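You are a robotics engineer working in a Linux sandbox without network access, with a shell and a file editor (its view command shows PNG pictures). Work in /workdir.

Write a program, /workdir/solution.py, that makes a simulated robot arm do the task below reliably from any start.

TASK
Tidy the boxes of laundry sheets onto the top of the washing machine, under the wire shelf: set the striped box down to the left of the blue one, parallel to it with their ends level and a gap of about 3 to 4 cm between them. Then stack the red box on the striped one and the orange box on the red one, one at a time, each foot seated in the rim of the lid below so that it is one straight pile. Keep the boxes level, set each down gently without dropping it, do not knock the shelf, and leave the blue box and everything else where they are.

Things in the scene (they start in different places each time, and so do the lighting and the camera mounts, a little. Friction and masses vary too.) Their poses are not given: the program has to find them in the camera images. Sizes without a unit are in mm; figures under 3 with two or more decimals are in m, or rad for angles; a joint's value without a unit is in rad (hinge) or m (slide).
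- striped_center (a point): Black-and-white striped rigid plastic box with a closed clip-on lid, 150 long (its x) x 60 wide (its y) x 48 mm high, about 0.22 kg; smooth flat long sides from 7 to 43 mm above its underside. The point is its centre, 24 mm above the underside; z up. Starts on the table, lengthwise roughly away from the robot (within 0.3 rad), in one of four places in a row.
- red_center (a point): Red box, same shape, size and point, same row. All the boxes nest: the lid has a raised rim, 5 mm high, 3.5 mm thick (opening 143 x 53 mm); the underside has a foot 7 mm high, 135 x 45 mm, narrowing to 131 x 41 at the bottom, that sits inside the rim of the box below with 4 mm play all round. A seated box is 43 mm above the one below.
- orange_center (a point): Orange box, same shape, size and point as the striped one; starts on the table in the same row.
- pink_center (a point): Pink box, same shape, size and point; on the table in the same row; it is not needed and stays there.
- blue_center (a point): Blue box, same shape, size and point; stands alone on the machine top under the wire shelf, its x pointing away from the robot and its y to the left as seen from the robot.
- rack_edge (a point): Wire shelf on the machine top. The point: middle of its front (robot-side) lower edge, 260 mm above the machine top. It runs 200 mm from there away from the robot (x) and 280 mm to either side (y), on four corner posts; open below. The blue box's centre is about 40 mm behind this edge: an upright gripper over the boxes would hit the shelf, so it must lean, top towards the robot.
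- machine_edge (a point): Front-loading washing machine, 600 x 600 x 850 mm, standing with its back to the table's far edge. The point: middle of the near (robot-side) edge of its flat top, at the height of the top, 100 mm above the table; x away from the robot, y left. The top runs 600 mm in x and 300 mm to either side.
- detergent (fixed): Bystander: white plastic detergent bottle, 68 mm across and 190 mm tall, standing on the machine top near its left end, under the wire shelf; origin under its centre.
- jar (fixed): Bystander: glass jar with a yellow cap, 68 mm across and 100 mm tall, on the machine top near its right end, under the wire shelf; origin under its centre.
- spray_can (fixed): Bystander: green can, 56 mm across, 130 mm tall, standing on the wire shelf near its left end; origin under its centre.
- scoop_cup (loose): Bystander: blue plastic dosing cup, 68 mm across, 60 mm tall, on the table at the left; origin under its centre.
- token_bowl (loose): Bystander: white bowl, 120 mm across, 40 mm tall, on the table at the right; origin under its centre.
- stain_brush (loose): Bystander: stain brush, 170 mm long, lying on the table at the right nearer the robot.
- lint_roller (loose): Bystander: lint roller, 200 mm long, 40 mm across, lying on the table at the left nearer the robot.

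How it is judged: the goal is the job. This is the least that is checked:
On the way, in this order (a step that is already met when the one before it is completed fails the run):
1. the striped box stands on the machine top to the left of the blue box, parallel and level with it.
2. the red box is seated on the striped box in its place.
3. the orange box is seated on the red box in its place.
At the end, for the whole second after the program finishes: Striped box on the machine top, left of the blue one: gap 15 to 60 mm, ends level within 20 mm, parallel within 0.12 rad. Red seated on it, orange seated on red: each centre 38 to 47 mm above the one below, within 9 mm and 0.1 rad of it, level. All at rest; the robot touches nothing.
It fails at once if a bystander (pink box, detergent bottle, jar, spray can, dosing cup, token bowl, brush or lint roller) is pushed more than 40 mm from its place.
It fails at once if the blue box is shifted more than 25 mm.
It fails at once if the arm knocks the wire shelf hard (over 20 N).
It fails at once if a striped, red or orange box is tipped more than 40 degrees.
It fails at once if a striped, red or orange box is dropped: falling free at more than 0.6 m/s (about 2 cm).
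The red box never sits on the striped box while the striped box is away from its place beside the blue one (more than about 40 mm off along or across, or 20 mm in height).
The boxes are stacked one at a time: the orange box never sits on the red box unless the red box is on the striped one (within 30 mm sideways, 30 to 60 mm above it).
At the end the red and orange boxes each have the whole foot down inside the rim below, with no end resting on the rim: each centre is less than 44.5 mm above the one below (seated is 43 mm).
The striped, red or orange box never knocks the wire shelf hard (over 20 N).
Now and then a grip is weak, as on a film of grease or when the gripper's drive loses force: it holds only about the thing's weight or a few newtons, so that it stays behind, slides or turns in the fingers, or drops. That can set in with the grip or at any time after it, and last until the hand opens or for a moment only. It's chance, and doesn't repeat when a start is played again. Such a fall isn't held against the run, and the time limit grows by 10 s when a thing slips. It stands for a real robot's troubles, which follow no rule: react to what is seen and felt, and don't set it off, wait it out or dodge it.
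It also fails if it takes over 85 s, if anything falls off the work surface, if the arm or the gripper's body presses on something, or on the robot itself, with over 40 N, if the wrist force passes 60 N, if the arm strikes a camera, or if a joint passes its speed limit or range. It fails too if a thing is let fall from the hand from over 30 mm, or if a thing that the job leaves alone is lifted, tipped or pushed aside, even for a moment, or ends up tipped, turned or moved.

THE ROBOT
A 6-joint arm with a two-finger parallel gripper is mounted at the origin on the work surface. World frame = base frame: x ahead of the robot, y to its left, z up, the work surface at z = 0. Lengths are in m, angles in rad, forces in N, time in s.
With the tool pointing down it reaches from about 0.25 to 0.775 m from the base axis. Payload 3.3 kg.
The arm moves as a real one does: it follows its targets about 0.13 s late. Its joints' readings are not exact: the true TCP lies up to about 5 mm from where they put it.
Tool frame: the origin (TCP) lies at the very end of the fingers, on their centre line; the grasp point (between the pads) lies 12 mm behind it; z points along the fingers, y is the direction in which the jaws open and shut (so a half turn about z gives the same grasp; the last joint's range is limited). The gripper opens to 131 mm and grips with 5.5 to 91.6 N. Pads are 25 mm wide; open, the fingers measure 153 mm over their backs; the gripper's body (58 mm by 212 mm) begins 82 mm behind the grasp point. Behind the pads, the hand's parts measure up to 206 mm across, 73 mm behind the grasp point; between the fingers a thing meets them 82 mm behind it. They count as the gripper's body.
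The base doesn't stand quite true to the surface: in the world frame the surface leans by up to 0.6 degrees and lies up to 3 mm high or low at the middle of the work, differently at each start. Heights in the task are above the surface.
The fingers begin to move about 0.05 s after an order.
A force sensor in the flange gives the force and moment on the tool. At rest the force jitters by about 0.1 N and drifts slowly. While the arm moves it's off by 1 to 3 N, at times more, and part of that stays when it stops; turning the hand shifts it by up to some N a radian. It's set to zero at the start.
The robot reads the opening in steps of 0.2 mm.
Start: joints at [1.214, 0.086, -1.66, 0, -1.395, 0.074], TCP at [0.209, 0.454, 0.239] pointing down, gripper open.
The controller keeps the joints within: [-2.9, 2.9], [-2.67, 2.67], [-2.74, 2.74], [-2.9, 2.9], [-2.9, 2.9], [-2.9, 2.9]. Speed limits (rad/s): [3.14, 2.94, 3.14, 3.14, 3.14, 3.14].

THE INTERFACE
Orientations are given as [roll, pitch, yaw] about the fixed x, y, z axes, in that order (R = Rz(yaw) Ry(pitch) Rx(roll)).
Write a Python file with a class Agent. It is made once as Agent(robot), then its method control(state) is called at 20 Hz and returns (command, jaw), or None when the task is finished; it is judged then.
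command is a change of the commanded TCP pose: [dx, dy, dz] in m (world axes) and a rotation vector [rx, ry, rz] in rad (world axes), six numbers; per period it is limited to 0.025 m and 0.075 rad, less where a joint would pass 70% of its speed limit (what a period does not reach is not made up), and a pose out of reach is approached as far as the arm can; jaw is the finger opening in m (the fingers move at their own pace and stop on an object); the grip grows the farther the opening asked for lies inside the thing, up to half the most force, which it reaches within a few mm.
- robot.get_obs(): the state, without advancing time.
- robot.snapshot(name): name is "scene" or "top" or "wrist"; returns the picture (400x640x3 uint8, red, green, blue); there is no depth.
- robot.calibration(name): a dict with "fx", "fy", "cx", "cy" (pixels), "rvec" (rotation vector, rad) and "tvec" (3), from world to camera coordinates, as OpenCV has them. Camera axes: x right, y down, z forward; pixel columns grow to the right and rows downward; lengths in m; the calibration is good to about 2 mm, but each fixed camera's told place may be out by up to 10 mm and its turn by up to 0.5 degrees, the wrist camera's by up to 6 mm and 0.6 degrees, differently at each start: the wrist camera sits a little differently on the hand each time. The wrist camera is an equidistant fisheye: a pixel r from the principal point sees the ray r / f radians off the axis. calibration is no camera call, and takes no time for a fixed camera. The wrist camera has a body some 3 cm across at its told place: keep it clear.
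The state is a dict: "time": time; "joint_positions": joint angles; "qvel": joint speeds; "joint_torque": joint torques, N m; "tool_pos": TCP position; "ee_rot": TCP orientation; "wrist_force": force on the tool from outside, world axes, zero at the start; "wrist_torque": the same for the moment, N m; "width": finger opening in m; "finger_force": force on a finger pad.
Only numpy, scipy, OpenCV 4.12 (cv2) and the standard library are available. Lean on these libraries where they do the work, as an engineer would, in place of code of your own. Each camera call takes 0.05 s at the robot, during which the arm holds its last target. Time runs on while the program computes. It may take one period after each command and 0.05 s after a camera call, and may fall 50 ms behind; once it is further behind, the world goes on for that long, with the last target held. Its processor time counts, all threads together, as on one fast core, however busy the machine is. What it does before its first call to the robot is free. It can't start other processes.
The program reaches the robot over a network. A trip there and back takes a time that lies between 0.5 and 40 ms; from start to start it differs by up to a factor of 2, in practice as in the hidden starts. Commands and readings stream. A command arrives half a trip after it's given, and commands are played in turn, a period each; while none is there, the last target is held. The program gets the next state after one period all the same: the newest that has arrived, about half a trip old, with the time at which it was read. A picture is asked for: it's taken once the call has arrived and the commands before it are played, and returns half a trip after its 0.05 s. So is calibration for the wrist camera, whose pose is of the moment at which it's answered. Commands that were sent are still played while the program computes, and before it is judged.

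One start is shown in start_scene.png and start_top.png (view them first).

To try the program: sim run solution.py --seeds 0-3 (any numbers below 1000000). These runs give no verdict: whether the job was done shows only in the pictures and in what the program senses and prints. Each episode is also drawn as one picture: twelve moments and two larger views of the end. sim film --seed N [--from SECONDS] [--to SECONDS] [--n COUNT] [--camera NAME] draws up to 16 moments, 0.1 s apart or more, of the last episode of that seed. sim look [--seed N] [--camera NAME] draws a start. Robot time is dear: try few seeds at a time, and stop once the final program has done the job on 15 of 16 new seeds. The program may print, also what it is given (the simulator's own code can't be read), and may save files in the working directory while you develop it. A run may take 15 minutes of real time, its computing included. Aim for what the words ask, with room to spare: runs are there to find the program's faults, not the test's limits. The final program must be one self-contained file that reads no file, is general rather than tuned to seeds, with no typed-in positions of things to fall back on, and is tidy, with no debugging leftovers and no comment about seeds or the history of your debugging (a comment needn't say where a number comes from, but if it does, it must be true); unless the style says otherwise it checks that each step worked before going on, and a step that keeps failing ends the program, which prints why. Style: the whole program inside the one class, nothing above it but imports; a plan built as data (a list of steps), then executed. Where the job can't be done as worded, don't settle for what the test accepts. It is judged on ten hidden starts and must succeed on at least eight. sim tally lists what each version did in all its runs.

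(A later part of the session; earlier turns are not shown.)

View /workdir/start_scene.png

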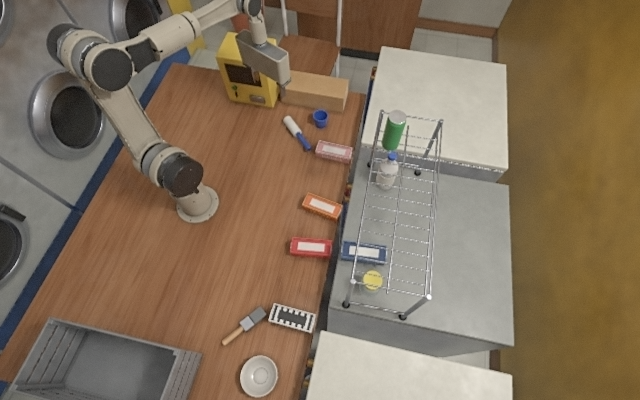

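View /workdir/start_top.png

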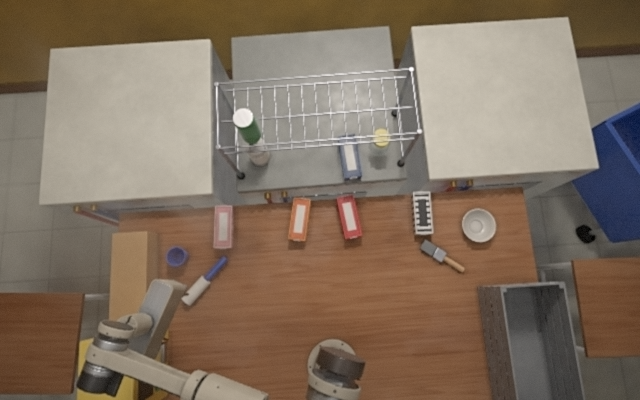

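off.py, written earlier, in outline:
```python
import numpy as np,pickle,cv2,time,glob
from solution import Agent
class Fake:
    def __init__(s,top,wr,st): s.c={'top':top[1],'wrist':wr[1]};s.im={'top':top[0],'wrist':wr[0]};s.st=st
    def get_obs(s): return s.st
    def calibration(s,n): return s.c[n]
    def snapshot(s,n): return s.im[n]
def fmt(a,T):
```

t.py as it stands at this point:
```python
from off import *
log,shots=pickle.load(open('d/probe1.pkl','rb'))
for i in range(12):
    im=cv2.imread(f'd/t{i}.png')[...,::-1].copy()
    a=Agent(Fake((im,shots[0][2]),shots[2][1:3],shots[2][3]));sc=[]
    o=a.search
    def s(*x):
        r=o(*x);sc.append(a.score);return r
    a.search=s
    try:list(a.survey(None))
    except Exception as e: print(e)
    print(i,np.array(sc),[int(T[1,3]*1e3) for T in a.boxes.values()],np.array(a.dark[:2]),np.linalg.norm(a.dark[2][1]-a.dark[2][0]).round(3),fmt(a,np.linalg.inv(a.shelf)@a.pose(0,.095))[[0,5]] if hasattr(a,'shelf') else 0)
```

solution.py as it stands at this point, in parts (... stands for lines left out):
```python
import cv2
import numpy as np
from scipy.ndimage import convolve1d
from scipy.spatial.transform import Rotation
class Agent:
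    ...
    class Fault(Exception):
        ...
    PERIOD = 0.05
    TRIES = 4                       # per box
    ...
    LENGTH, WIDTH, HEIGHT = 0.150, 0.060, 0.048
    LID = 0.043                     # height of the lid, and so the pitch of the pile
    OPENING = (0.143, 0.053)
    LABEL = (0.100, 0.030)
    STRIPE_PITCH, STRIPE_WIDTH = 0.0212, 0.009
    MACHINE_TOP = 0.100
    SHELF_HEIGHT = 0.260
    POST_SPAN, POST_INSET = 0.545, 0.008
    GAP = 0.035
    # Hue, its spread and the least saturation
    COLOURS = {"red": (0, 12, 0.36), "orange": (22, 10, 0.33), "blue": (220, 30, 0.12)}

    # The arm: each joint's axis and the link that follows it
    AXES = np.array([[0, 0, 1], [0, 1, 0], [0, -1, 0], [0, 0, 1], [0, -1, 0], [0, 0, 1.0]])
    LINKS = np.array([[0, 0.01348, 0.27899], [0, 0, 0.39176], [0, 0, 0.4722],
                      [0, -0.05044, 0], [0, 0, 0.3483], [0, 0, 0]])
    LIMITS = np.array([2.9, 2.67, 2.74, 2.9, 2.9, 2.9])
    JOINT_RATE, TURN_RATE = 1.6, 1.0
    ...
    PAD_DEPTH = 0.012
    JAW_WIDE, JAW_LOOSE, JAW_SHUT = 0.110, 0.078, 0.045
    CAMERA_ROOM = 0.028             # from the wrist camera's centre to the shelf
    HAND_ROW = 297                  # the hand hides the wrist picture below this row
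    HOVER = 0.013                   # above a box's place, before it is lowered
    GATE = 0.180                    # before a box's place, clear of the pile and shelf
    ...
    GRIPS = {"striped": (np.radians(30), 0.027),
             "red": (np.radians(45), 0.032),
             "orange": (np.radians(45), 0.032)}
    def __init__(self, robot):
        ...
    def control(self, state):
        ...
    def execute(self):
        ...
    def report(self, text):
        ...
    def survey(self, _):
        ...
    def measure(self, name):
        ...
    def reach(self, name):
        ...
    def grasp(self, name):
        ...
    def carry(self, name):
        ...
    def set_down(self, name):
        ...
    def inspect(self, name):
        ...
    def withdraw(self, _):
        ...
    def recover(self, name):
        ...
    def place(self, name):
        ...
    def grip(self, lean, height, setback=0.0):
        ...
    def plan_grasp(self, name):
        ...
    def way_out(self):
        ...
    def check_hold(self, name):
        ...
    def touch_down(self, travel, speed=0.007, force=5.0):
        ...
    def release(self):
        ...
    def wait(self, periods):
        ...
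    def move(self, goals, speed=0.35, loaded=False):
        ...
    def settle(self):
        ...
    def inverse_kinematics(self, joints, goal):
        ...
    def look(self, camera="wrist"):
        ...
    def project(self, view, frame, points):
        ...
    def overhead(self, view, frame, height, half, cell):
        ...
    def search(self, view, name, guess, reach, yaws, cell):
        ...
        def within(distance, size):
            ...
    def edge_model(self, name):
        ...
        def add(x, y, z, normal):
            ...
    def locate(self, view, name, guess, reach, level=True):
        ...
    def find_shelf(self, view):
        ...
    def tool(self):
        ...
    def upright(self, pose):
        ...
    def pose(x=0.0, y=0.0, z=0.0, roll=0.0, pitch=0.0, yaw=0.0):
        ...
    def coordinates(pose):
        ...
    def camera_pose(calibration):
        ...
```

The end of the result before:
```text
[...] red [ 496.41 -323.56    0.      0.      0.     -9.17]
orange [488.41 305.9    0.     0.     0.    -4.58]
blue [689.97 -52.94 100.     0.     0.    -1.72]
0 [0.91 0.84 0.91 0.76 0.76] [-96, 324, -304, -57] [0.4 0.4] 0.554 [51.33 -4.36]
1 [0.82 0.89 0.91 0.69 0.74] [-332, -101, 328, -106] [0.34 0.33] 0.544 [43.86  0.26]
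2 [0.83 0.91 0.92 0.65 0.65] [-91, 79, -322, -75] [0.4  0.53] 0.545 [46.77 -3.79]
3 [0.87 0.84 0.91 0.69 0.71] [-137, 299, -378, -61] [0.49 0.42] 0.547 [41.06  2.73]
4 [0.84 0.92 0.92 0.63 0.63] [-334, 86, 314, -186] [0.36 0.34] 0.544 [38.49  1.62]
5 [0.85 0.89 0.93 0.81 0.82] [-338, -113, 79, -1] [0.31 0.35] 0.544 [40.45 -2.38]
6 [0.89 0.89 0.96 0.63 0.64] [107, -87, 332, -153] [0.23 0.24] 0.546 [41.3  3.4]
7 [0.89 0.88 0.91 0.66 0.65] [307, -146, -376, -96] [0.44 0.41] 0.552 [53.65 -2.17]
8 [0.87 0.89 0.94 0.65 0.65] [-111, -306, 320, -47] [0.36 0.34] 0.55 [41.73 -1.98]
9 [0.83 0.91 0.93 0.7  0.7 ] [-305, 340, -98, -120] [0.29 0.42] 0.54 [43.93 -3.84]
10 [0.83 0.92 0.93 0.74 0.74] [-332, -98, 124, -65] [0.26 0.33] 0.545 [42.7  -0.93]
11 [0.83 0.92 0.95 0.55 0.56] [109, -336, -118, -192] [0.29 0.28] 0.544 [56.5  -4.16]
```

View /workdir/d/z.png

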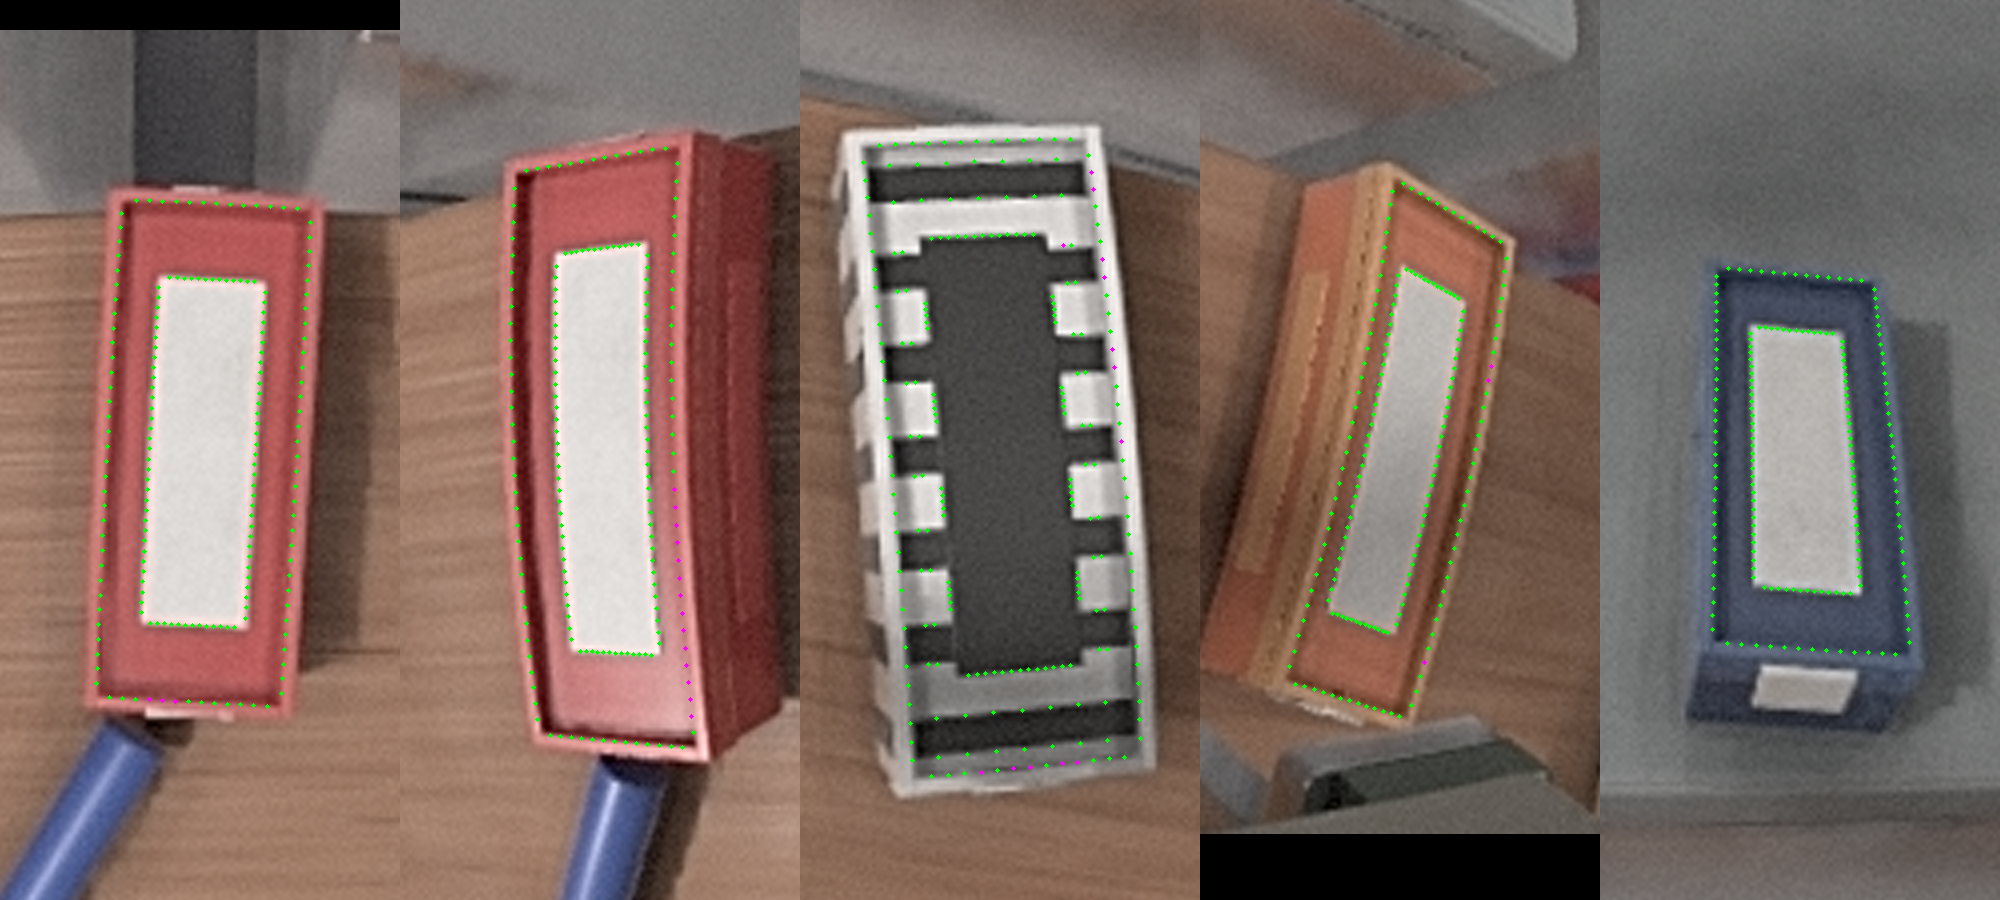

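```bash
cd /workdir; sed -i 's/POST_SPAN, POST_INSET = 0.545, 0.008/POST_SPAN, POST_INSET = 0.548, 0.006/' solution.py
cat > wrap.txt <<'E'


import pickle, glob
Base = Agent
class Agent(Base):
    def __init__(s, robot):
        s.log=[]; s.views=[]; s.fits=[]; s.msgs=[]
        super().__init__(robot)
    def look(s, camera="wrist"):
        v=super().look(camera); v['state']=s.state; v['i']=len(s.views); s.views.append(v); return v
    def locate(s, view, name, guess, *a, **k):
        try: T=super().locate(view,name,guess,*a,**k)
        except s.Fault:
            s.fits.append((view['i'],name,guess,None,a,k)); raise
        s.fits.append((view['i'],name,guess,T,a,k)); return T
    def report(s,t):
        s.msgs.append((s.state['time'],t)); super().report(t)
    def control(s, st):
        try: r=super().control(st)
        except Exception:
            import traceback; traceback.print_exc(); r=None
        s.log.append((st,r))
        if r is None:
            f='d/run%03d.pkl'%len(glob.glob('d/run*.pkl')); print(f)
            pickle.dump(dict(log=s.log,views=s.views,fits=s.fits,msgs=s.msgs,lenses=s.lenses,mount=s.mount,shelf=getattr(s,'shelf',None)),open(f,'wb'))
        return r
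E
cat solution.py wrap.txt > dev.py; sim run dev.py --seeds 0
```

```text
seed 0: ran (48.15 s, 0.12 s of it while the program computed)
  peaks (forces smoothed over 0.04 s; joint_speed as a share of its limit): {'wrist_N': 6.67, 'joint_speed': 0.52}
  printed:
      8.3 s  hold [-0.   0.2  0. ] [0.3 0.  0. ]
     10.5 s  hold [-0.1  0.2  0.1] [ 0.3  0.1 -0. ]
     12.1 s  hold [-0.1  0.2  0.1] [ 0.2  0.2 -0. ]
     16.6 s  striped placed, off by [ 3.  -0.2 -0.8] mm, [0.2 0.1 0. ] deg
     22.5 s  hold [-0.3  0.3  0.3] [ 0.3  0.3 -0. ]
     24.8 s  hold [-0.3  0.3  0.2] [0.2 0.2 0. ]
     26.4 s  hold [-0.4  0.3  0.4] [0.3 0.3 0. ]
     30.6 s  red placed, off by [1.4 1.1 1.3] mm, [-0.1  0.2  0.2] deg
     36.8 s  hold [-0.1  0.2  0. ] [0.2 0.  0. ]
     39.7 s  hold [-0.2  0.1  0.1] [ 0.1  0.2 -0. ]
     41.3 s  hold [-0.5 -0.3 -0.2] [-0.3  0.4 -0.1]
     45.7 s  orange placed, off by [1.5 0.5 0.1] mm, [ 0.  -0.4  0. ] deg
     46.8 s  done: the pile stands beside the blue box
    d/run000.pkl
seed 0 drawn, picture: /workdir/pics/film_11_0.png
1 run
```

View /workdir/pics/film_11_0.png

```bash
cd /workdir; cat > an.py <<'E'
from off import *
import sys
def load(n):
    d=pickle.load(open('d/run%03d.pkl'%n,'rb'));a=Agent(Fake((0,d['lenses']['top']),(0,d['lenses']['wrist']),d['log'][0][0]));a.mount=d['mount'];return d,a
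def mont(ims,w=4,sc=.75):
    ims=[cv2.resize(i,None,fx=sc,fy=sc,interpolation=cv2.INTER_AREA) for i in ims]
    while len(ims)%w: ims.append(ims[0]*0)
    return np.vstack([np.hstack(ims[i:i+w]) for i in range(0,len(ims),w)])[...,::-1]
def trace(d,t0,t1,k=1):
    for st,r in d['log'][::k]:
        if t0<=st['time']<=t1: print('%.2f'%st['time'],st['tool_pos']*1e3,'F',st['wrist_force'],'M',st['wrist_torque']*10,'w %.1f ff %.1f'%(st['width']*1e3,st['finger_force']),r and (r[0][2]*1e3).round(2),r and r[1])
if __name__=='__main__':
    d,a=load(int(sys.argv[1]));ims=[]
    for i,name,g,T,_,k in d['fits']:
        v=d['views'][i];a.state=v['state'];im=v['image'].copy()
        if T is not None:
            print(i,'%.1f'%a.state['time'],name,fmt(a,T),'tool',fmt(a,np.linalg.inv(T)@a.tool()@a.pose(0,0,-.012,np.pi))[[0,1,2,4,5]],a.state['joint_positions'][2:])
            for p in a.project(v,T,a.edges[name][0]): cv2.circle(im,tuple(np.round(p).astype(int)),0,(0,255,0))
        cv2.putText(im,'%d %.1f'%(i,a.state['time']),(5,20),0,.7,(255,255,0),2);ims.append(im)
    cv2.imwrite('d/m.png',mont(ims))
E
python3 an.py 0; python3 -c "
from an import *
d,a=load(0);trace(d,6.5,8.3);trace(d,26.5,29.5)"
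```

View /workdir/d/m.png

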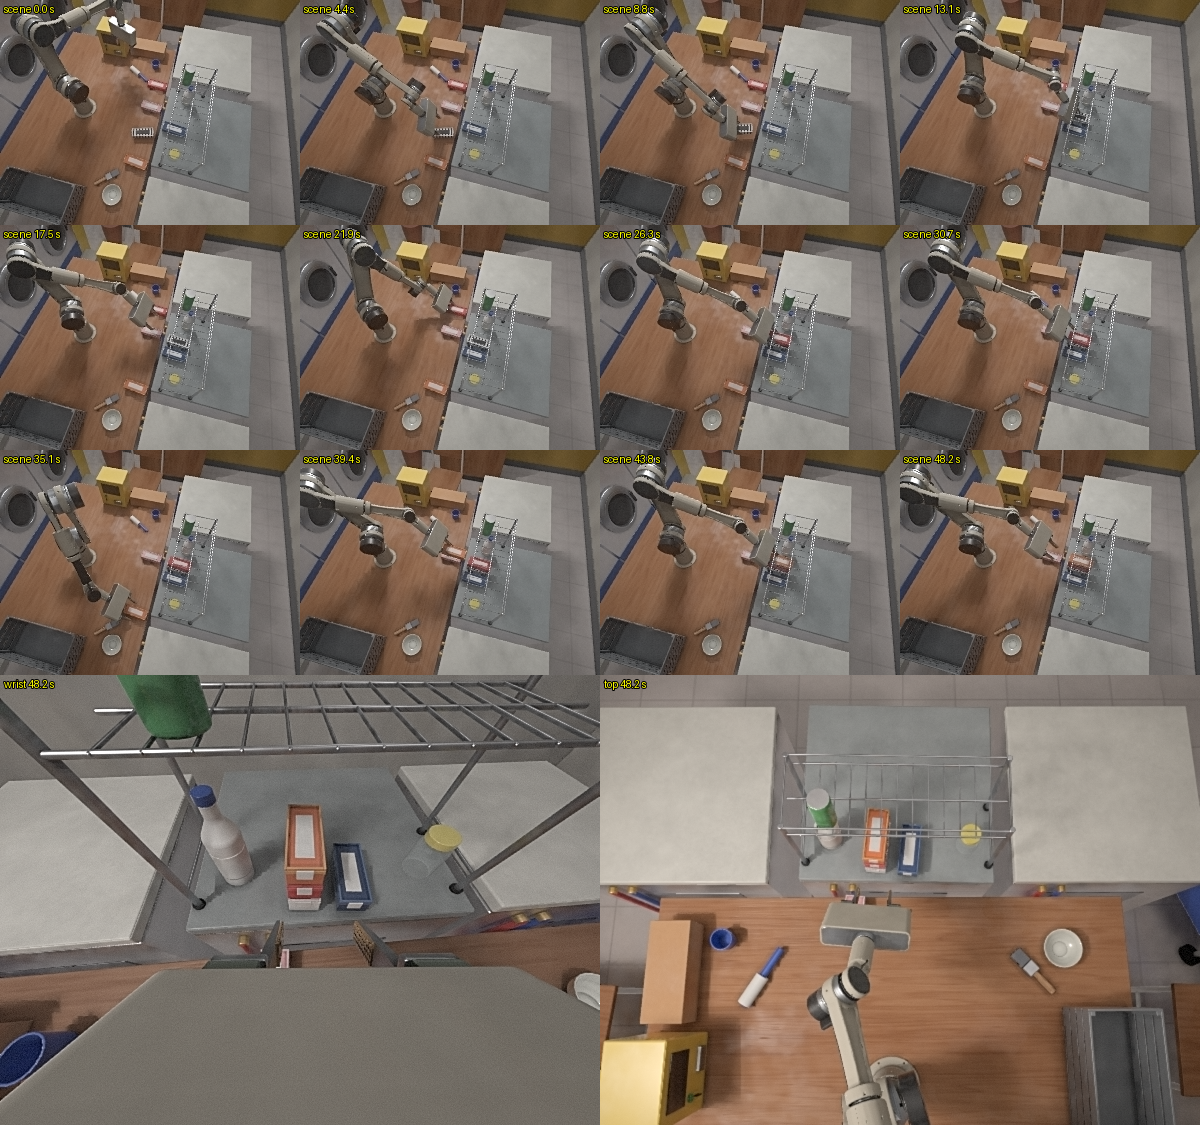

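```text
1 3.2 blue [692.13 -54.04  99.53  -0.08   0.11  -4.98] tool [-106.78   59.44   67.83  -30.16   -1.09] [-2.06 -0.24 -0.58  0.43]
2 5.0 striped [483.44 -94.52   0.08  -0.03  -0.07  15.98] tool [-29.58   3.59 140.02 -24.96  -2.15] [-2.22  0.32 -0.77 -0.73]
3 6.2 striped [483.94 -95.96  -0.09   0.05   0.    16.03] tool [  0.5    1.08  39.75 -30.09  -0.05] [-2.25  0.67 -0.49 -1.16]
4 7.5 striped [484.5  -96.68   0.3    0.06  -0.01  16.16] tool [ -1.73   1.63  25.25 -29.87  -0.2 ] [-2.25  0.71 -0.47 -1.21]
5 8.3 striped [485.19 -97.06  13.23   0.25  -0.08  16.12] tool [ -1.72   1.55  25.22 -29.9   -0.06] [-2.25  0.67 -0.49 -1.16]
6 10.5 striped [520.99  56.69 117.91   0.22   0.26  -4.99] tool [ -1.69   1.53  25.14 -30.    -0.01] [-2.26 -0.36 -0.56  0.65]
7 12.1 striped [699.61  41.43 111.08   0.09   0.4   -4.91] tool [ -1.68   1.55  25.16 -30.06  -0.04] [-1.78 -0.25 -0.56  0.44]
8 14.5 striped [702.09  40.12  99.93   0.06   0.07  -5.02] tool [ -1.78   1.66  25.54 -30.06  -0.17] [-1.79 -0.26 -0.53  0.45]
9 16.6 striped [703.34  40.15  98.58   0.13   0.18  -4.96] tool [-66.62  -0.12  76.08 -44.92  -0.03] [-2.21 -0.94 -0.25  1.13]
10 18.8 red [490.77 324.65   4.12  -0.02   0.08  -3.08] tool [-26.3    4.7  137.22 -25.23  -1.52] [-1.98 -0.49 -0.83  1.26]
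11 20.4 red [492.19 323.     2.65  -0.01   0.15  -3.04] tool [-21.64   2.31  45.9  -45.1   -0.05] [-2.27 -1.46 -0.64  2.26]
12 21.8 red [493.05 321.25   2.29   0.05   0.14  -2.05] tool [-21.14   1.35  31.33 -44.91  -0.86] [-2.28 -1.51 -0.63  2.32]
13 22.5 red [492.76 321.67  14.95   0.42   0.39  -2.04] tool [-20.98   1.25  30.95 -45.16  -0.54] [-2.28 -1.47 -0.63  2.27]
14 24.8 red [524.11  56.17 160.62   0.34   0.35  -4.96] tool [-20.99   1.21  31.   -45.12  -0.62] [-2.49 -0.86 -0.44  1.16]
15 26.4 red [702.23  39.86 154.29   0.36   0.54  -4.95] tool [-20.9    1.2   30.81 -45.21  -0.63] [-2.07 -0.83 -0.28  1.03]
16 28.6 red [705.25  40.56 142.97   0.03   0.16  -4.85] tool [-21.12   1.34  31.34 -45.08  -1.  ] [-2.09 -0.92 -0.26  1.12]
17 30.6 red [705.    41.06 142.89  -0.     0.33  -4.77] tool [-50.34  -0.45  61.69 -45.13  -0.11] [-2.12 -0.72 -0.32  0.91]
18 32.9 orange [ 492.37 -302.87    0.4     0.08    0.01   -5.5 ] tool [-34.55   2.27 140.3  -25.07   1.04] [-2.01  0.34 -0.77 -0.78]
19 34.7 orange [ 493.49 -304.21   -0.79    0.04    0.18   -5.36] tool [-23.47   0.02  45.33 -45.18  -0.27] [-2.19  1.35 -0.54 -1.93]
20 36.0 orange [ 493.72 -305.39   -0.92    0.01    0.05   -4.8 ] tool [-22.86   1.36  30.93 -44.77  -0.68] [-2.18  1.39 -0.53 -1.99]
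21 36.8 orange [ 494.2  -307.29   12.82    0.01   -0.04   -4.92] tool [-22.81   1.31  30.91 -44.79  -0.47] [-2.18  1.35 -0.53 -1.92]
22 39.7 orange [525.33  57.7  203.82   0.32   0.59  -4.7 ] tool [-22.8    1.35  30.74 -44.96  -0.53] [-2.42 -0.66 -0.55  0.95]
23 41.3 orange [704.2   41.27 197.55  -0.37   0.85  -4.79] tool [-22.62   1.45  31.03 -45.17  -0.84] [-2.01 -0.59 -0.38  0.78]
24 43.9 orange [707.25  41.07 185.7    0.05  -0.01  -4.75] tool [-22.96   1.41  30.98 -44.71  -0.7 ] [-2.03 -0.65 -0.35  0.84]
25 45.7 orange [706.82  41.4  186.01   0.04  -0.05  -4.76] tool [-50.16  -0.01  60.62 -44.82   0.04] [-2.06 -0.56 -0.41  0.74]
6.53 [490.36 -93.74  26.35] F [ 6.08 -6.16  6.19] M [-2.4   3.26 -1.69] w 109.9 ff 0.0 -1.27 0.11
6.58 [489.97 -93.83  23.42] F [ 6.18 -5.42  5.8 ] M [-2.06  3.28 -1.76] w 109.9 ff 0.0 -0.45 0.11
6.63 [489.3  -93.83  20.24] F [ 6.29 -5.21  5.45] M [-2.58  3.54 -1.81] w 109.9 ff 0.0 -0.07 0.11
6.68 [488.61 -93.8   17.59] F [ 7.28 -5.26  5.13] M [-2.41  3.89 -1.68] w 109.9 ff 0.0 0.0 0.11
6.73 [488.12 -93.8   15.91] F [ 6.64 -5.63  5.04] M [-2.6   3.82 -1.89] w 109.9 ff 0.0 0.0 0.11
6.78 [487.93 -93.84  15.18] F [ 5.79 -5.35  5.09] M [-2.56  3.94 -1.67] w 109.9 ff 0.0 0.0 0.11
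6.83 [487.98 -93.9   15.1 ] F [ 5.73 -5.19  5.46] M [-2.51  3.56 -1.51] w 109.9 ff 0.0 0.0 0.11
6.88 [488.05 -93.92  15.13] F [ 6.08 -5.09  5.3 ] M [-2.46  3.57 -1.75] w 109.9 ff 0.0 0.0 0.045
6.93 [488.08 -93.92  15.14] F [ 6.17 -5.04  5.6 ] M [-2.31  3.47 -1.75] w 109.9 ff 0.0 0.0 0.045
6.98 [488.09 -93.92  15.14] F [ 5.96 -5.01  5.42] M [-2.47  3.62 -1.57] w 106.2 ff 0.0 0.0 0.045
7.03 [488.1  -93.92  15.15] F [ 6.15 -5.46  5.28] M [-2.51  3.58 -1.59] w 97.3 ff 0.0 0.0 0.045
7.08 [488.1  -93.92  15.15] F [ 6.32 -5.16  5.09] M [-2.32  3.65 -1.58] w 86.5 ff 0.0 0.0 0.045
7.13 [488.11 -93.92  15.15] F [ 5.82 -5.12  5.17] M [-2.18  3.68 -1.52] w 75.1 ff 0.0 0.0 0.045
7.18 [488.11 -93.92  15.15] F [ 5.75 -4.92  5.34] M [-2.24  3.52 -1.7 ] w 63.6 ff 0.0 0.0 0.045
7.23 [488.13 -93.95  15.16] F [ 6.03 -4.69  4.24] M [-2.25  5.31 -1.49] w 59.9 ff 45.8 0.0 0.045
7.28 [488.13 -93.96  15.15] F [ 6.56 -4.86  4.37] M [-2.46  4.4  -1.77] w 59.9 ff 45.8 0.0 0.045
7.33 [488.14 -93.96  15.16] F [ 6.25 -4.88  4.05] M [-2.56  4.59 -1.76] w 59.9 ff 45.8 0.0 0.045
7.38 [488.13 -93.96  15.15] F [ 6.58 -5.35  4.26] M [-2.59  4.29 -1.65] w 59.9 ff 45.8 0.0 0.045
7.43 [488.13 -93.96  15.15] F [ 6.47 -5.08  4.3 ] M [-2.37  4.49 -1.64] w 59.9 ff 45.8 0.33 0.045
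7.55 [488.13 -93.96  15.15] F [ 6.29 -5.02  4.5 ] M [-2.44  4.54 -1.92] w 59.9 ff 45.8 1.33 0.045
7.60 [488.14 -93.96  15.16] F [ 6.36 -5.14  4.28] M [-2.29  4.27 -1.63] w 59.9 ff 45.8 2.67 0.045
7.65 [488.13 -93.96  15.15] F [ 6.33 -5.41  3.81] M [-2.8   4.93 -1.74] w 59.9 ff 45.7 3.33 0.045
7.70 [488.21 -94.19  15.53] F [ 6.52 -4.58  2.41] M [-2.88  5.71 -1.37] w 59.9 ff 45.7 2.67 0.045
7.75 [488.26 -95.03  17.  ] F [ 6.65 -5.36  2.53] M [-3.4   5.56 -2.06] w 59.9 ff 45.7 1.33 0.045
7.80 [487.89 -95.4   19.46] F [ 6.67 -4.95  2.86] M [-3.19  6.11 -1.66] w 59.9 ff 45.7 0.33 0.045
7.85 [487.78 -95.65  22.46] F [ 6.96 -5.37  3.76] M [-2.93  5.49 -1.7 ] w 59.9 ff 45.7 0.0 0.045
7.90 [488.06 -95.94  25.16] F [ 6.6  -4.74  4.09] M [-2.95  5.03 -1.77] w 59.9 ff 45.7 0.0 0.045
7.95 [488.39 -96.1   26.94] F [ 6.15 -5.61  3.81] M [-3.23  5.27 -1.9 ] w 59.9 ff 45.7 0.0 0.045
8.00 [488.66 -95.99  27.79] F [ 6.21 -5.59  3.73] M [-3.14  5.2  -1.7 ] w 59.9 ff 45.7 0.0 0.045
8.05 [488.71 -95.69  27.95] F [ 6.7  -5.    2.91] M [-2.88  5.55 -2.  ] w 59.9 ff 45.7 0.0 0.045
8.10 [488.7  -95.38  27.96] F [ 6.94 -4.82  3.59] M [-3.03  5.45 -1.87] w 59.9 ff 45.7 0.0 0.045
8.15 [488.7  -95.09  27.96] F [ 6.46 -5.2   3.49] M [-2.92  5.73 -1.8 ] w 59.9 ff 45.7 0.0 0.045
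8.20 [488.74 -94.86  27.98] F [ 6.61 -5.49  3.36] M [-3.13  5.54 -1.86] w 59.9 ff 45.7 0.0 0.045
8.25 [488.8  -94.67  28.01] F [ 6.34 -5.89  3.82] M [-3.11  5.71 -1.5 ] w 59.9 ff 45.7 0.33 0.045
26.50 [690.7   42.02 177.42] F [ 5.42 -9.3   6.74] M [-0.56  8.23 -2.68] w 59.9 ff 45.7 -1.24 0.045
26.55 [691.    42.45 177.3 ] F [ 5.64 -9.31  5.73] M [-0.3   8.68 -2.89] w 59.9 ff 45.7 -0.67 0.045
26.60 [691.67  42.77 177.04] F [ 5.39 -9.48  6.25] M [-0.49  8.5  -2.75] w 59.9 ff 45.7 -0.16 0.045
26.65 [692.42  42.94 176.52] F [ 6.05 -9.    6.06] M [-0.42  8.35 -2.8 ] w 59.9 ff 45.7 0.0 0.045
26.70 [692.92  42.99 175.79] F [ 5.97 -8.62  5.88] M [-0.21  8.41 -2.8 ] w 59.9 ff 45.7 0.0 0.045
26.75 [693.12  42.95 175.12] F [ 6.44 -9.61  5.81] M [-0.35  8.48 -2.88] w 59.9 ff 45.7 0.0 0.045
26.80 [693.2   42.89 174.75] F [ 6.31 -9.67  6.03] M [-0.41  8.42 -2.74] w 59.9 ff 45.7 0.0 0.045
26.85 [693.26  42.87 174.69] F [ 5.88 -9.41  6.25] M [-0.34  8.38 -2.95] w 59.9 ff 45.7 0.0 0.045
26.90 [693.31  42.88 174.75] F [ 6.02 -9.84  6.31] M [-0.48  8.38 -2.87] w 59.9 ff 45.7 0.0 0.045
26.95 [693.32  42.87 174.76] F [ 6.16 -9.64  6.34] M [-0.32  8.28 -2.89] w 59.9 ff 45.7 -0.35 0.045
27.00 [693.14  42.84 174.52] F [ 5.88 -9.01  6.74] M [-0.04  8.34 -2.85] w 59.9 ff 45.7 -0.35 0.045
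27.05 [692.87  42.77 174.14] F [ 6.36 -9.33  6.12] M [-0.2   8.39 -2.78] w 59.9 ff 45.7 -0.35 0.045
27.10 [692.64  42.71 173.8 ] F [ 7.06 -9.03  5.97] M [-0.1   8.43 -2.83] w 59.9 ff 45.7 -0.35 0.045
27.15 [692.48  42.69 173.42] F [ 6.9  -9.34  6.27] M [-0.06  8.28 -2.91] w 59.9 ff 45.7 -0.35 0.045
27.20 [692.36  42.66 172.91] F [ 6.14 -9.06  6.48] M [-0.23  8.22 -2.76] w 59.9 ff 45.7 -0.35 0.045
27.25 [692.24  42.62 172.35] F [ 6.94 -8.98  5.85] M [-0.09  8.24 -2.69] w 59.9 ff 45.7 -0.35 0.045
27.30 [692.15  42.59 171.8 ] F [ 7.15 -9.04  5.42] M [-0.29  8.52 -2.69] w 59.9 ff 45.7 -0.35 0.045
27.35 [692.08  42.56 171.3 ] F [ 6.83 -9.04  5.68] M [-0.2   8.36 -2.65] w 59.9 ff 45.7 -0.35 0.045
27.40 [692.04  42.55 170.87] F [ 7.02 -8.94  6.35] M [-0.16  8.18 -2.78] w 59.9 ff 45.7 -0.35 0.045
27.45 [692.02  42.55 170.47] F [ 6.76 -8.94  6.7 ] M [-0.01  8.11 -2.7 ] w 59.9 ff 45.7 -0.35 0.045
27.50 [692.01  42.55 170.1 ] F [ 6.72 -8.39  6.73] M [ 0.1   8.13 -2.56] w 59.9 ff 45.7 -0.35 0.045
27.55 [692.    42.54 169.74] F [ 6.36 -8.59  6.55] M [-0.22  8.24 -2.84] w 59.9 ff 45.7 -0.35 0.045
27.60 [691.99  42.54 169.38] F [ 6.29 -8.61  6.8 ] M [-0.32  8.29 -2.51] w 59.9 ff 45.7 -0.35 0.045
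27.65 [691.99  42.54 169.03] F [ 6.16 -8.8   6.46] M [-0.15  8.31 -2.83] w 59.9 ff 45.7 -0.35 0.045
27.70 [691.98  42.54 168.67] F [ 6.32 -8.92  6.27] M [-0.13  8.38 -2.53] w 59.9 ff 45.7 -0.35 0.045
27.75 [691.97  42.54 168.31] F [ 6.08 -9.11  6.52] M [-0.15  8.28 -2.7 ] w 59.9 ff 45.7 -0.35 0.045
27.80 [691.97  42.54 167.96] F [ 6.04 -8.97  6.58] M [-0.19  8.47 -2.68] w 59.9 ff 45.7 -0.35 0.045
27.85 [691.96  42.54 167.6 ] F [ 5.47 -8.86  6.61] M [-0.25  8.33 -2.88] w 59.9 ff 45.7 -0.35 0.045
27.90 [691.96  42.54 167.25] F [ 5.99 -8.9   6.56] M [ 0.03  8.27 -2.52] w 59.9 ff 45.7 -0.35 0.045
27.95 [691.96  42.54 166.9 ] F [ 5.93 -9.3   6.83] M [ 0.03  8.34 -2.56] w 59.9 ff 45.7 -0.35 0.045
28.00 [691.96  42.54 166.55] F [ 5.81 -8.9   6.67] M [-0.3   8.38 -2.72] w 59.9 ff 45.7 -0.35 0.045
28.05 [691.96  42.54 166.2 ] F [ 5.92 -8.89  6.86] M [-0.16  8.24 -2.54] w 59.9 ff 45.7 -0.35 0.045
28.10 [691.98  42.55 165.89] F [ 6.34 -9.26  8.77] M [-1.02  6.41 -3.28] w 59.9 ff 45.7 -0.35 0.045
28.15 [692.19  42.6  165.88] F [ 5.85 -9.    8.86] M [-0.8   6.25 -3.05] w 59.9 ff 45.7 -0.35 0.045
28.20 [692.37  42.66 165.87] F [ 4.87 -9.05 10.42] M [-1.57  5.15 -3.04] w 59.9 ff 45.7 -0.35 0.045
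28.25 [692.56  42.7  165.86] F [ 4.53 -9.3  12.27] M [-2.13  3.69 -3.47] w 59.9 ff 45.7 0.84 0.045
28.30 [692.74  42.75 165.86] F [ 3.99 -8.86 14.85] M [-2.82  1.59 -3.6 ] w 59.9 ff 45.7 0.0 0.045
28.35 [692.83  42.78 165.86] F [ 4.5  -9.44 14.16] M [-1.97  2.07 -3.35] w 59.9 ff 45.7 0.0 0.045
28.40 [692.82  42.78 165.86] F [ 4.59 -9.2  14.23] M [-1.81  2.06 -3.37] w 59.9 ff 45.7 0.0 0.045
28.45 [692.83  42.78 165.86] F [ 4.55 -9.05 14.22] M [-1.91  2.06 -3.58] w 59.9 ff 45.7 0.0 0.045
28.50 [692.83  42.79 165.86] F [ 5.13 -9.36 13.91] M [-1.22  1.53 -3.26] w 59.9 ff 45.7 0.0 0.059
28.62 [692.83  42.8  165.86] F [ 5.48 -8.77 13.77] M [-0.65  1.29 -2.85] w 59.9 ff 45.7 0.0 0.059
28.67 [692.83  42.8  165.86] F [ 5.74 -8.79 13.42] M [-0.47  1.38 -2.93] w 59.9 ff 45.7 0.0 0.061
28.72 [692.83  42.8  165.87] F [ 6.19 -8.83 13.51] M [-0.58  0.84 -2.89] w 59.9 ff 37.8 0.0 0.061
28.77 [692.73  42.75 165.69] F [ 6.53 -9.53  8.14] M [-0.62  5.45 -3.05] w 60.5 ff 0.0 0.0 0.064
28.82 [692.53  42.73 165.41] F [ 6.33 -8.83  7.89] M [-0.41  5.36 -2.63] w 60.9 ff 0.0 0.0 0.064
28.87 [692.33  42.7  165.12] F [ 6.06 -8.28  8.29] M [-0.16  5.44 -2.57] w 62.6 ff 0.0 0.0 0.078
28.92 [692.21  42.68 164.93] F [ 6.05 -9.12  8.03] M [-0.3   5.42 -2.89] w 63.4 ff 0.0 0.0 0.078
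28.97 [692.16  42.68 164.86] F [ 6.52 -8.94  8.47] M [-0.62  5.52 -2.77] w 67.6 ff 0.0 0.0 0.078
29.02 [692.14  42.68 164.83] F [ 6.5  -8.85  8.66] M [-0.5   5.58 -2.77] w 74.3 ff 0.0 0.0 0.078
29.07 [692.12  42.68 164.8 ] F [ 6.22 -9.36  8.38] M [-0.47  5.45 -2.87] w 76.6 ff 0.0 0.0 0.078
29.12 [692.1   42.69 164.79] F [ 6.48 -9.17  8.22] M [-0.46  5.53 -2.74] w 77.6 ff 0.0 0.11 0.078
29.17 [692.09  42.69 164.77] F [ 6.23 -9.39  8.16] M [-0.47  5.51 -3.18] w 77.8 ff 0.0 0.43 0.078
29.22 [692.07  42.68 164.75] F [ 6.46 -9.3   7.73] M [-0.65  5.45 -2.72] w 78.0 ff 0.0 0.88 0.078
29.27 [691.96  42.67 164.6 ] F [ 6.65 -9.18  8.57] M [-0.43  5.06 -2.59] w 78.0 ff 0.0 1.32 0.078
29.32 [691.32  42.57 163.81] F [ 6.8  -8.94  8.72] M [-0.4   5.11 -2.63] w 78.0 ff 0.0 1.64 0.078
29.37 [689.74  42.23 162.88] F [ 7.56 -8.63  7.77] M [ 0.01  5.27 -2.3 ] w 78.0 ff 0.0 1.76 0.078
29.42 [686.65  41.22 162.78] F [ 7.92 -9.6   8.09] M [-0.81  5.27 -2.94] w 78.0 ff 0.0 1.73 0.078
29.47 [681.93  40.6  163.89] F [ 8.11 -8.68  7.16] M [-0.68  5.15 -2.63] w 78.0 ff 0.0 1.75 0.078
```

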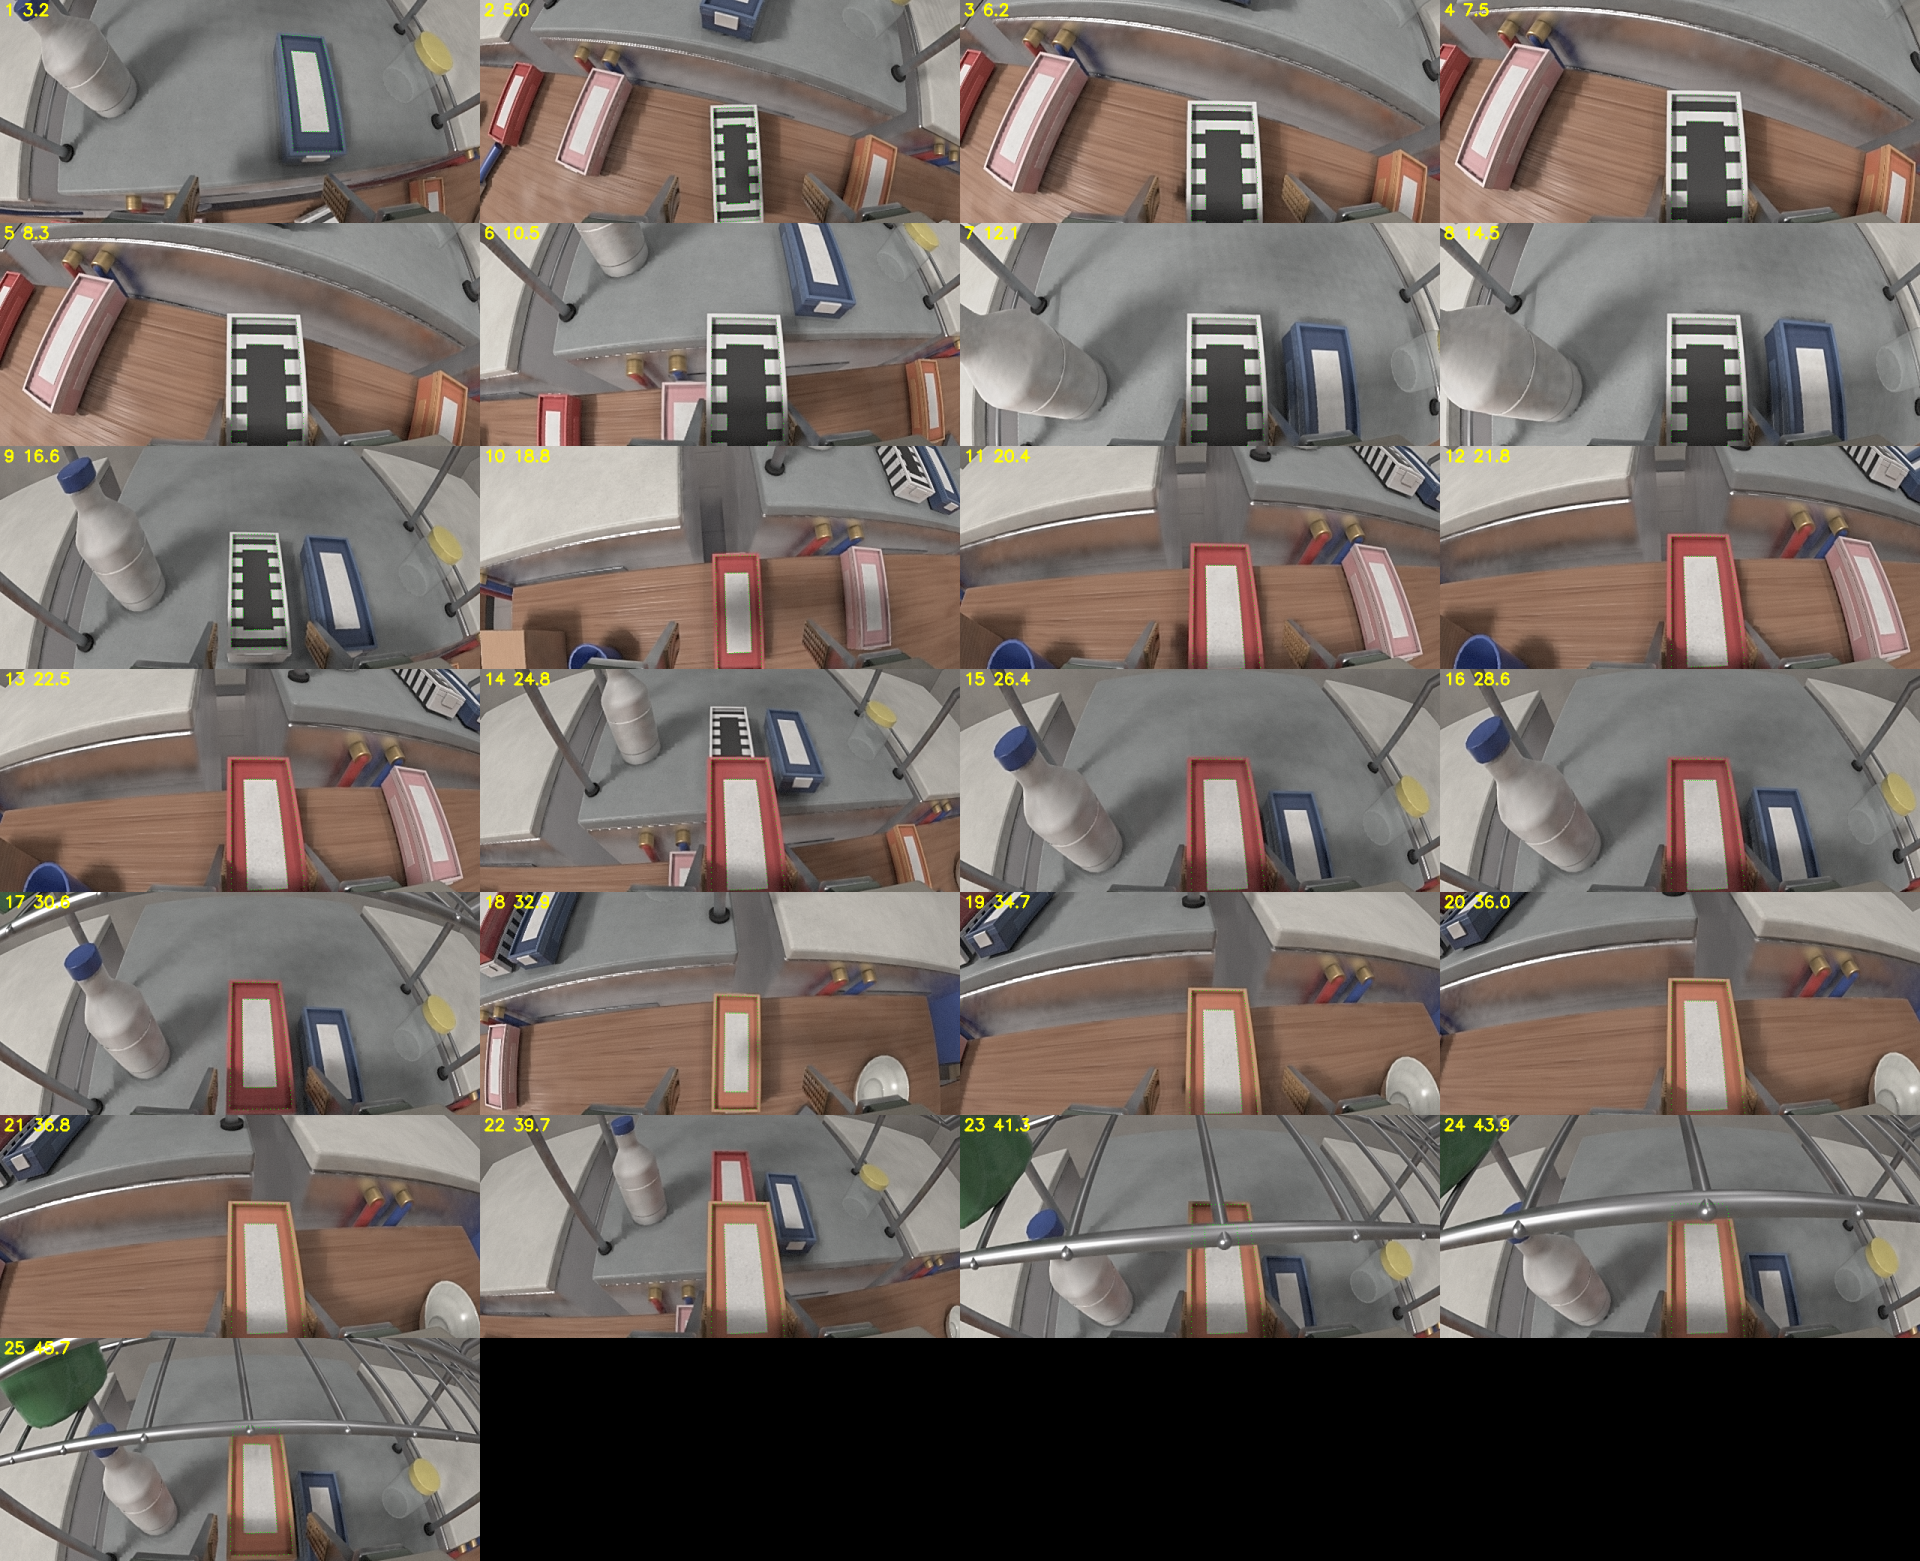

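```bash
cd /workdir; cat > t.py <<'E'
from an import *
from scipy.optimize import least_squares
d,a=load(0);print(fmt(a,d['shelf']));ims=[]
for i in (17,23,24,25):
    v=d['views'][i];im=v['image'].copy()
    P=np.c_[np.zeros(200),np.linspace(-.28,.28,200),np.zeros(200)]
    for p in a.project(v,d['shelf'],P): cv2.circle(im,tuple(np.round(p).astype(int)),1,(0,255,0))
    ims.append(im);print(i,fmt(a,np.linalg.inv(d['shelf'])@v['pose'])[:3])
cv2.imwrite('d/m.png',mont(ims,2,1.4))
# per-edge residuals
for name in ('striped','red','orange'):
  R=[]
  for i,n,g,T,ar,k in d['fits']:
    if n==name and i<23:
        v=d['views'][i];a.locate(v,n,g,*ar,**k);f,nv,b,px,nr,miss,sh=a.quality;P,N=a.edges[n]
        sc=np.sum((a.project(v,T,P+N*1e-4)-a.project(v,T,P))*nr,1)*10
        R.append(np.where(sh&(abs(miss)<1.5),miss/sc,np.nan))
  R=np.array(R);key=np.c_[np.round(np.sum(P*np.abs(N),1)*1e3,1),N[:,:2]]
  print(name,b,[(tuple(k.tolist()),round(float(np.nanmedian(R[:,(key==k).all(1)])),2)) for k in np.unique(key,axis=0)])
E
python3 t.py 2>&1 | grep -v Warn
```

View /workdir/d/m.png

```text
[650.98 -15.36 359.57  -0.08   0.12  -0.62]
17 [-56.41  83.89  26.63]
23 [-27.69  84.63  51.2 ]
24 [-26.71  83.8   38.63]
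25 [-55.16  84.46  68.28]
striped -0.003766793032563236 [((-71.5, -1.0, 0.0), 0.68), ((-68.1, -1.0, 0.0), -0.34), ((-59.1, 1.0, 0.0), 0.02), ((-50.0, -1.0, 0.0), 0.27), ((-46.9, -1.0, 0.0), -0.28), ((-37.9, 1.0, 0.0), -0.1), ((-26.5, 0.0, -1.0), -0.07), ((-25.7, -1.0, 0.0), 0.04), ((-16.7, 1.0, 0.0), 0.03), ((-15.0, 0.0, -1.0), 0.04), ((-4.5, -1.0, 0.0), -0.12), ((4.5, 1.0, 0.0), -0.16), ((15.0, 0.0, 1.0), -0.05), ((16.7, -1.0, 0.0), 0.05), ((25.7, 1.0, 0.0), -0.15), ((26.5, 0.0, 1.0), 0.03), ((37.9, -1.0, 0.0), -0.2), ((46.9, 1.0, 0.0), -0.45), ((50.0, 1.0, 0.0), 0.25), ((59.1, -1.0, 0.0), 0.17), ((68.1, 1.0, 0.0), -0.2), ((71.5, 1.0, 0.0), 0.07)]
red -0.24943834685192184 [((-71.5, -1.0, 0.0), 0.38), ((-50.0, 1.0, 0.0), 0.05), ((-26.5, 0.0, -1.0), 0.06), ((-15.0, 0.0, 1.0), 0.01), ((15.0, 0.0, -1.0), 0.0), ((26.5, 0.0, 1.0), 0.02), ((50.0, -1.0, 0.0), -0.13), ((71.5, 1.0, 0.0), -0.19)]
orange -0.17724206544775448 [((-71.5, -1.0, 0.0), -0.15), ((-50.0, 1.0, 0.0), -0.14), ((-26.5, 0.0, -1.0), 0.03), ((-15.0, 0.0, 1.0), 0.04), ((15.0, 0.0, -1.0), 0.04), ((26.5, 0.0, 1.0), 0.02), ((50.0, -1.0, 0.0), -0.17), ((71.5, 1.0, 0.0), -0.23)]
```

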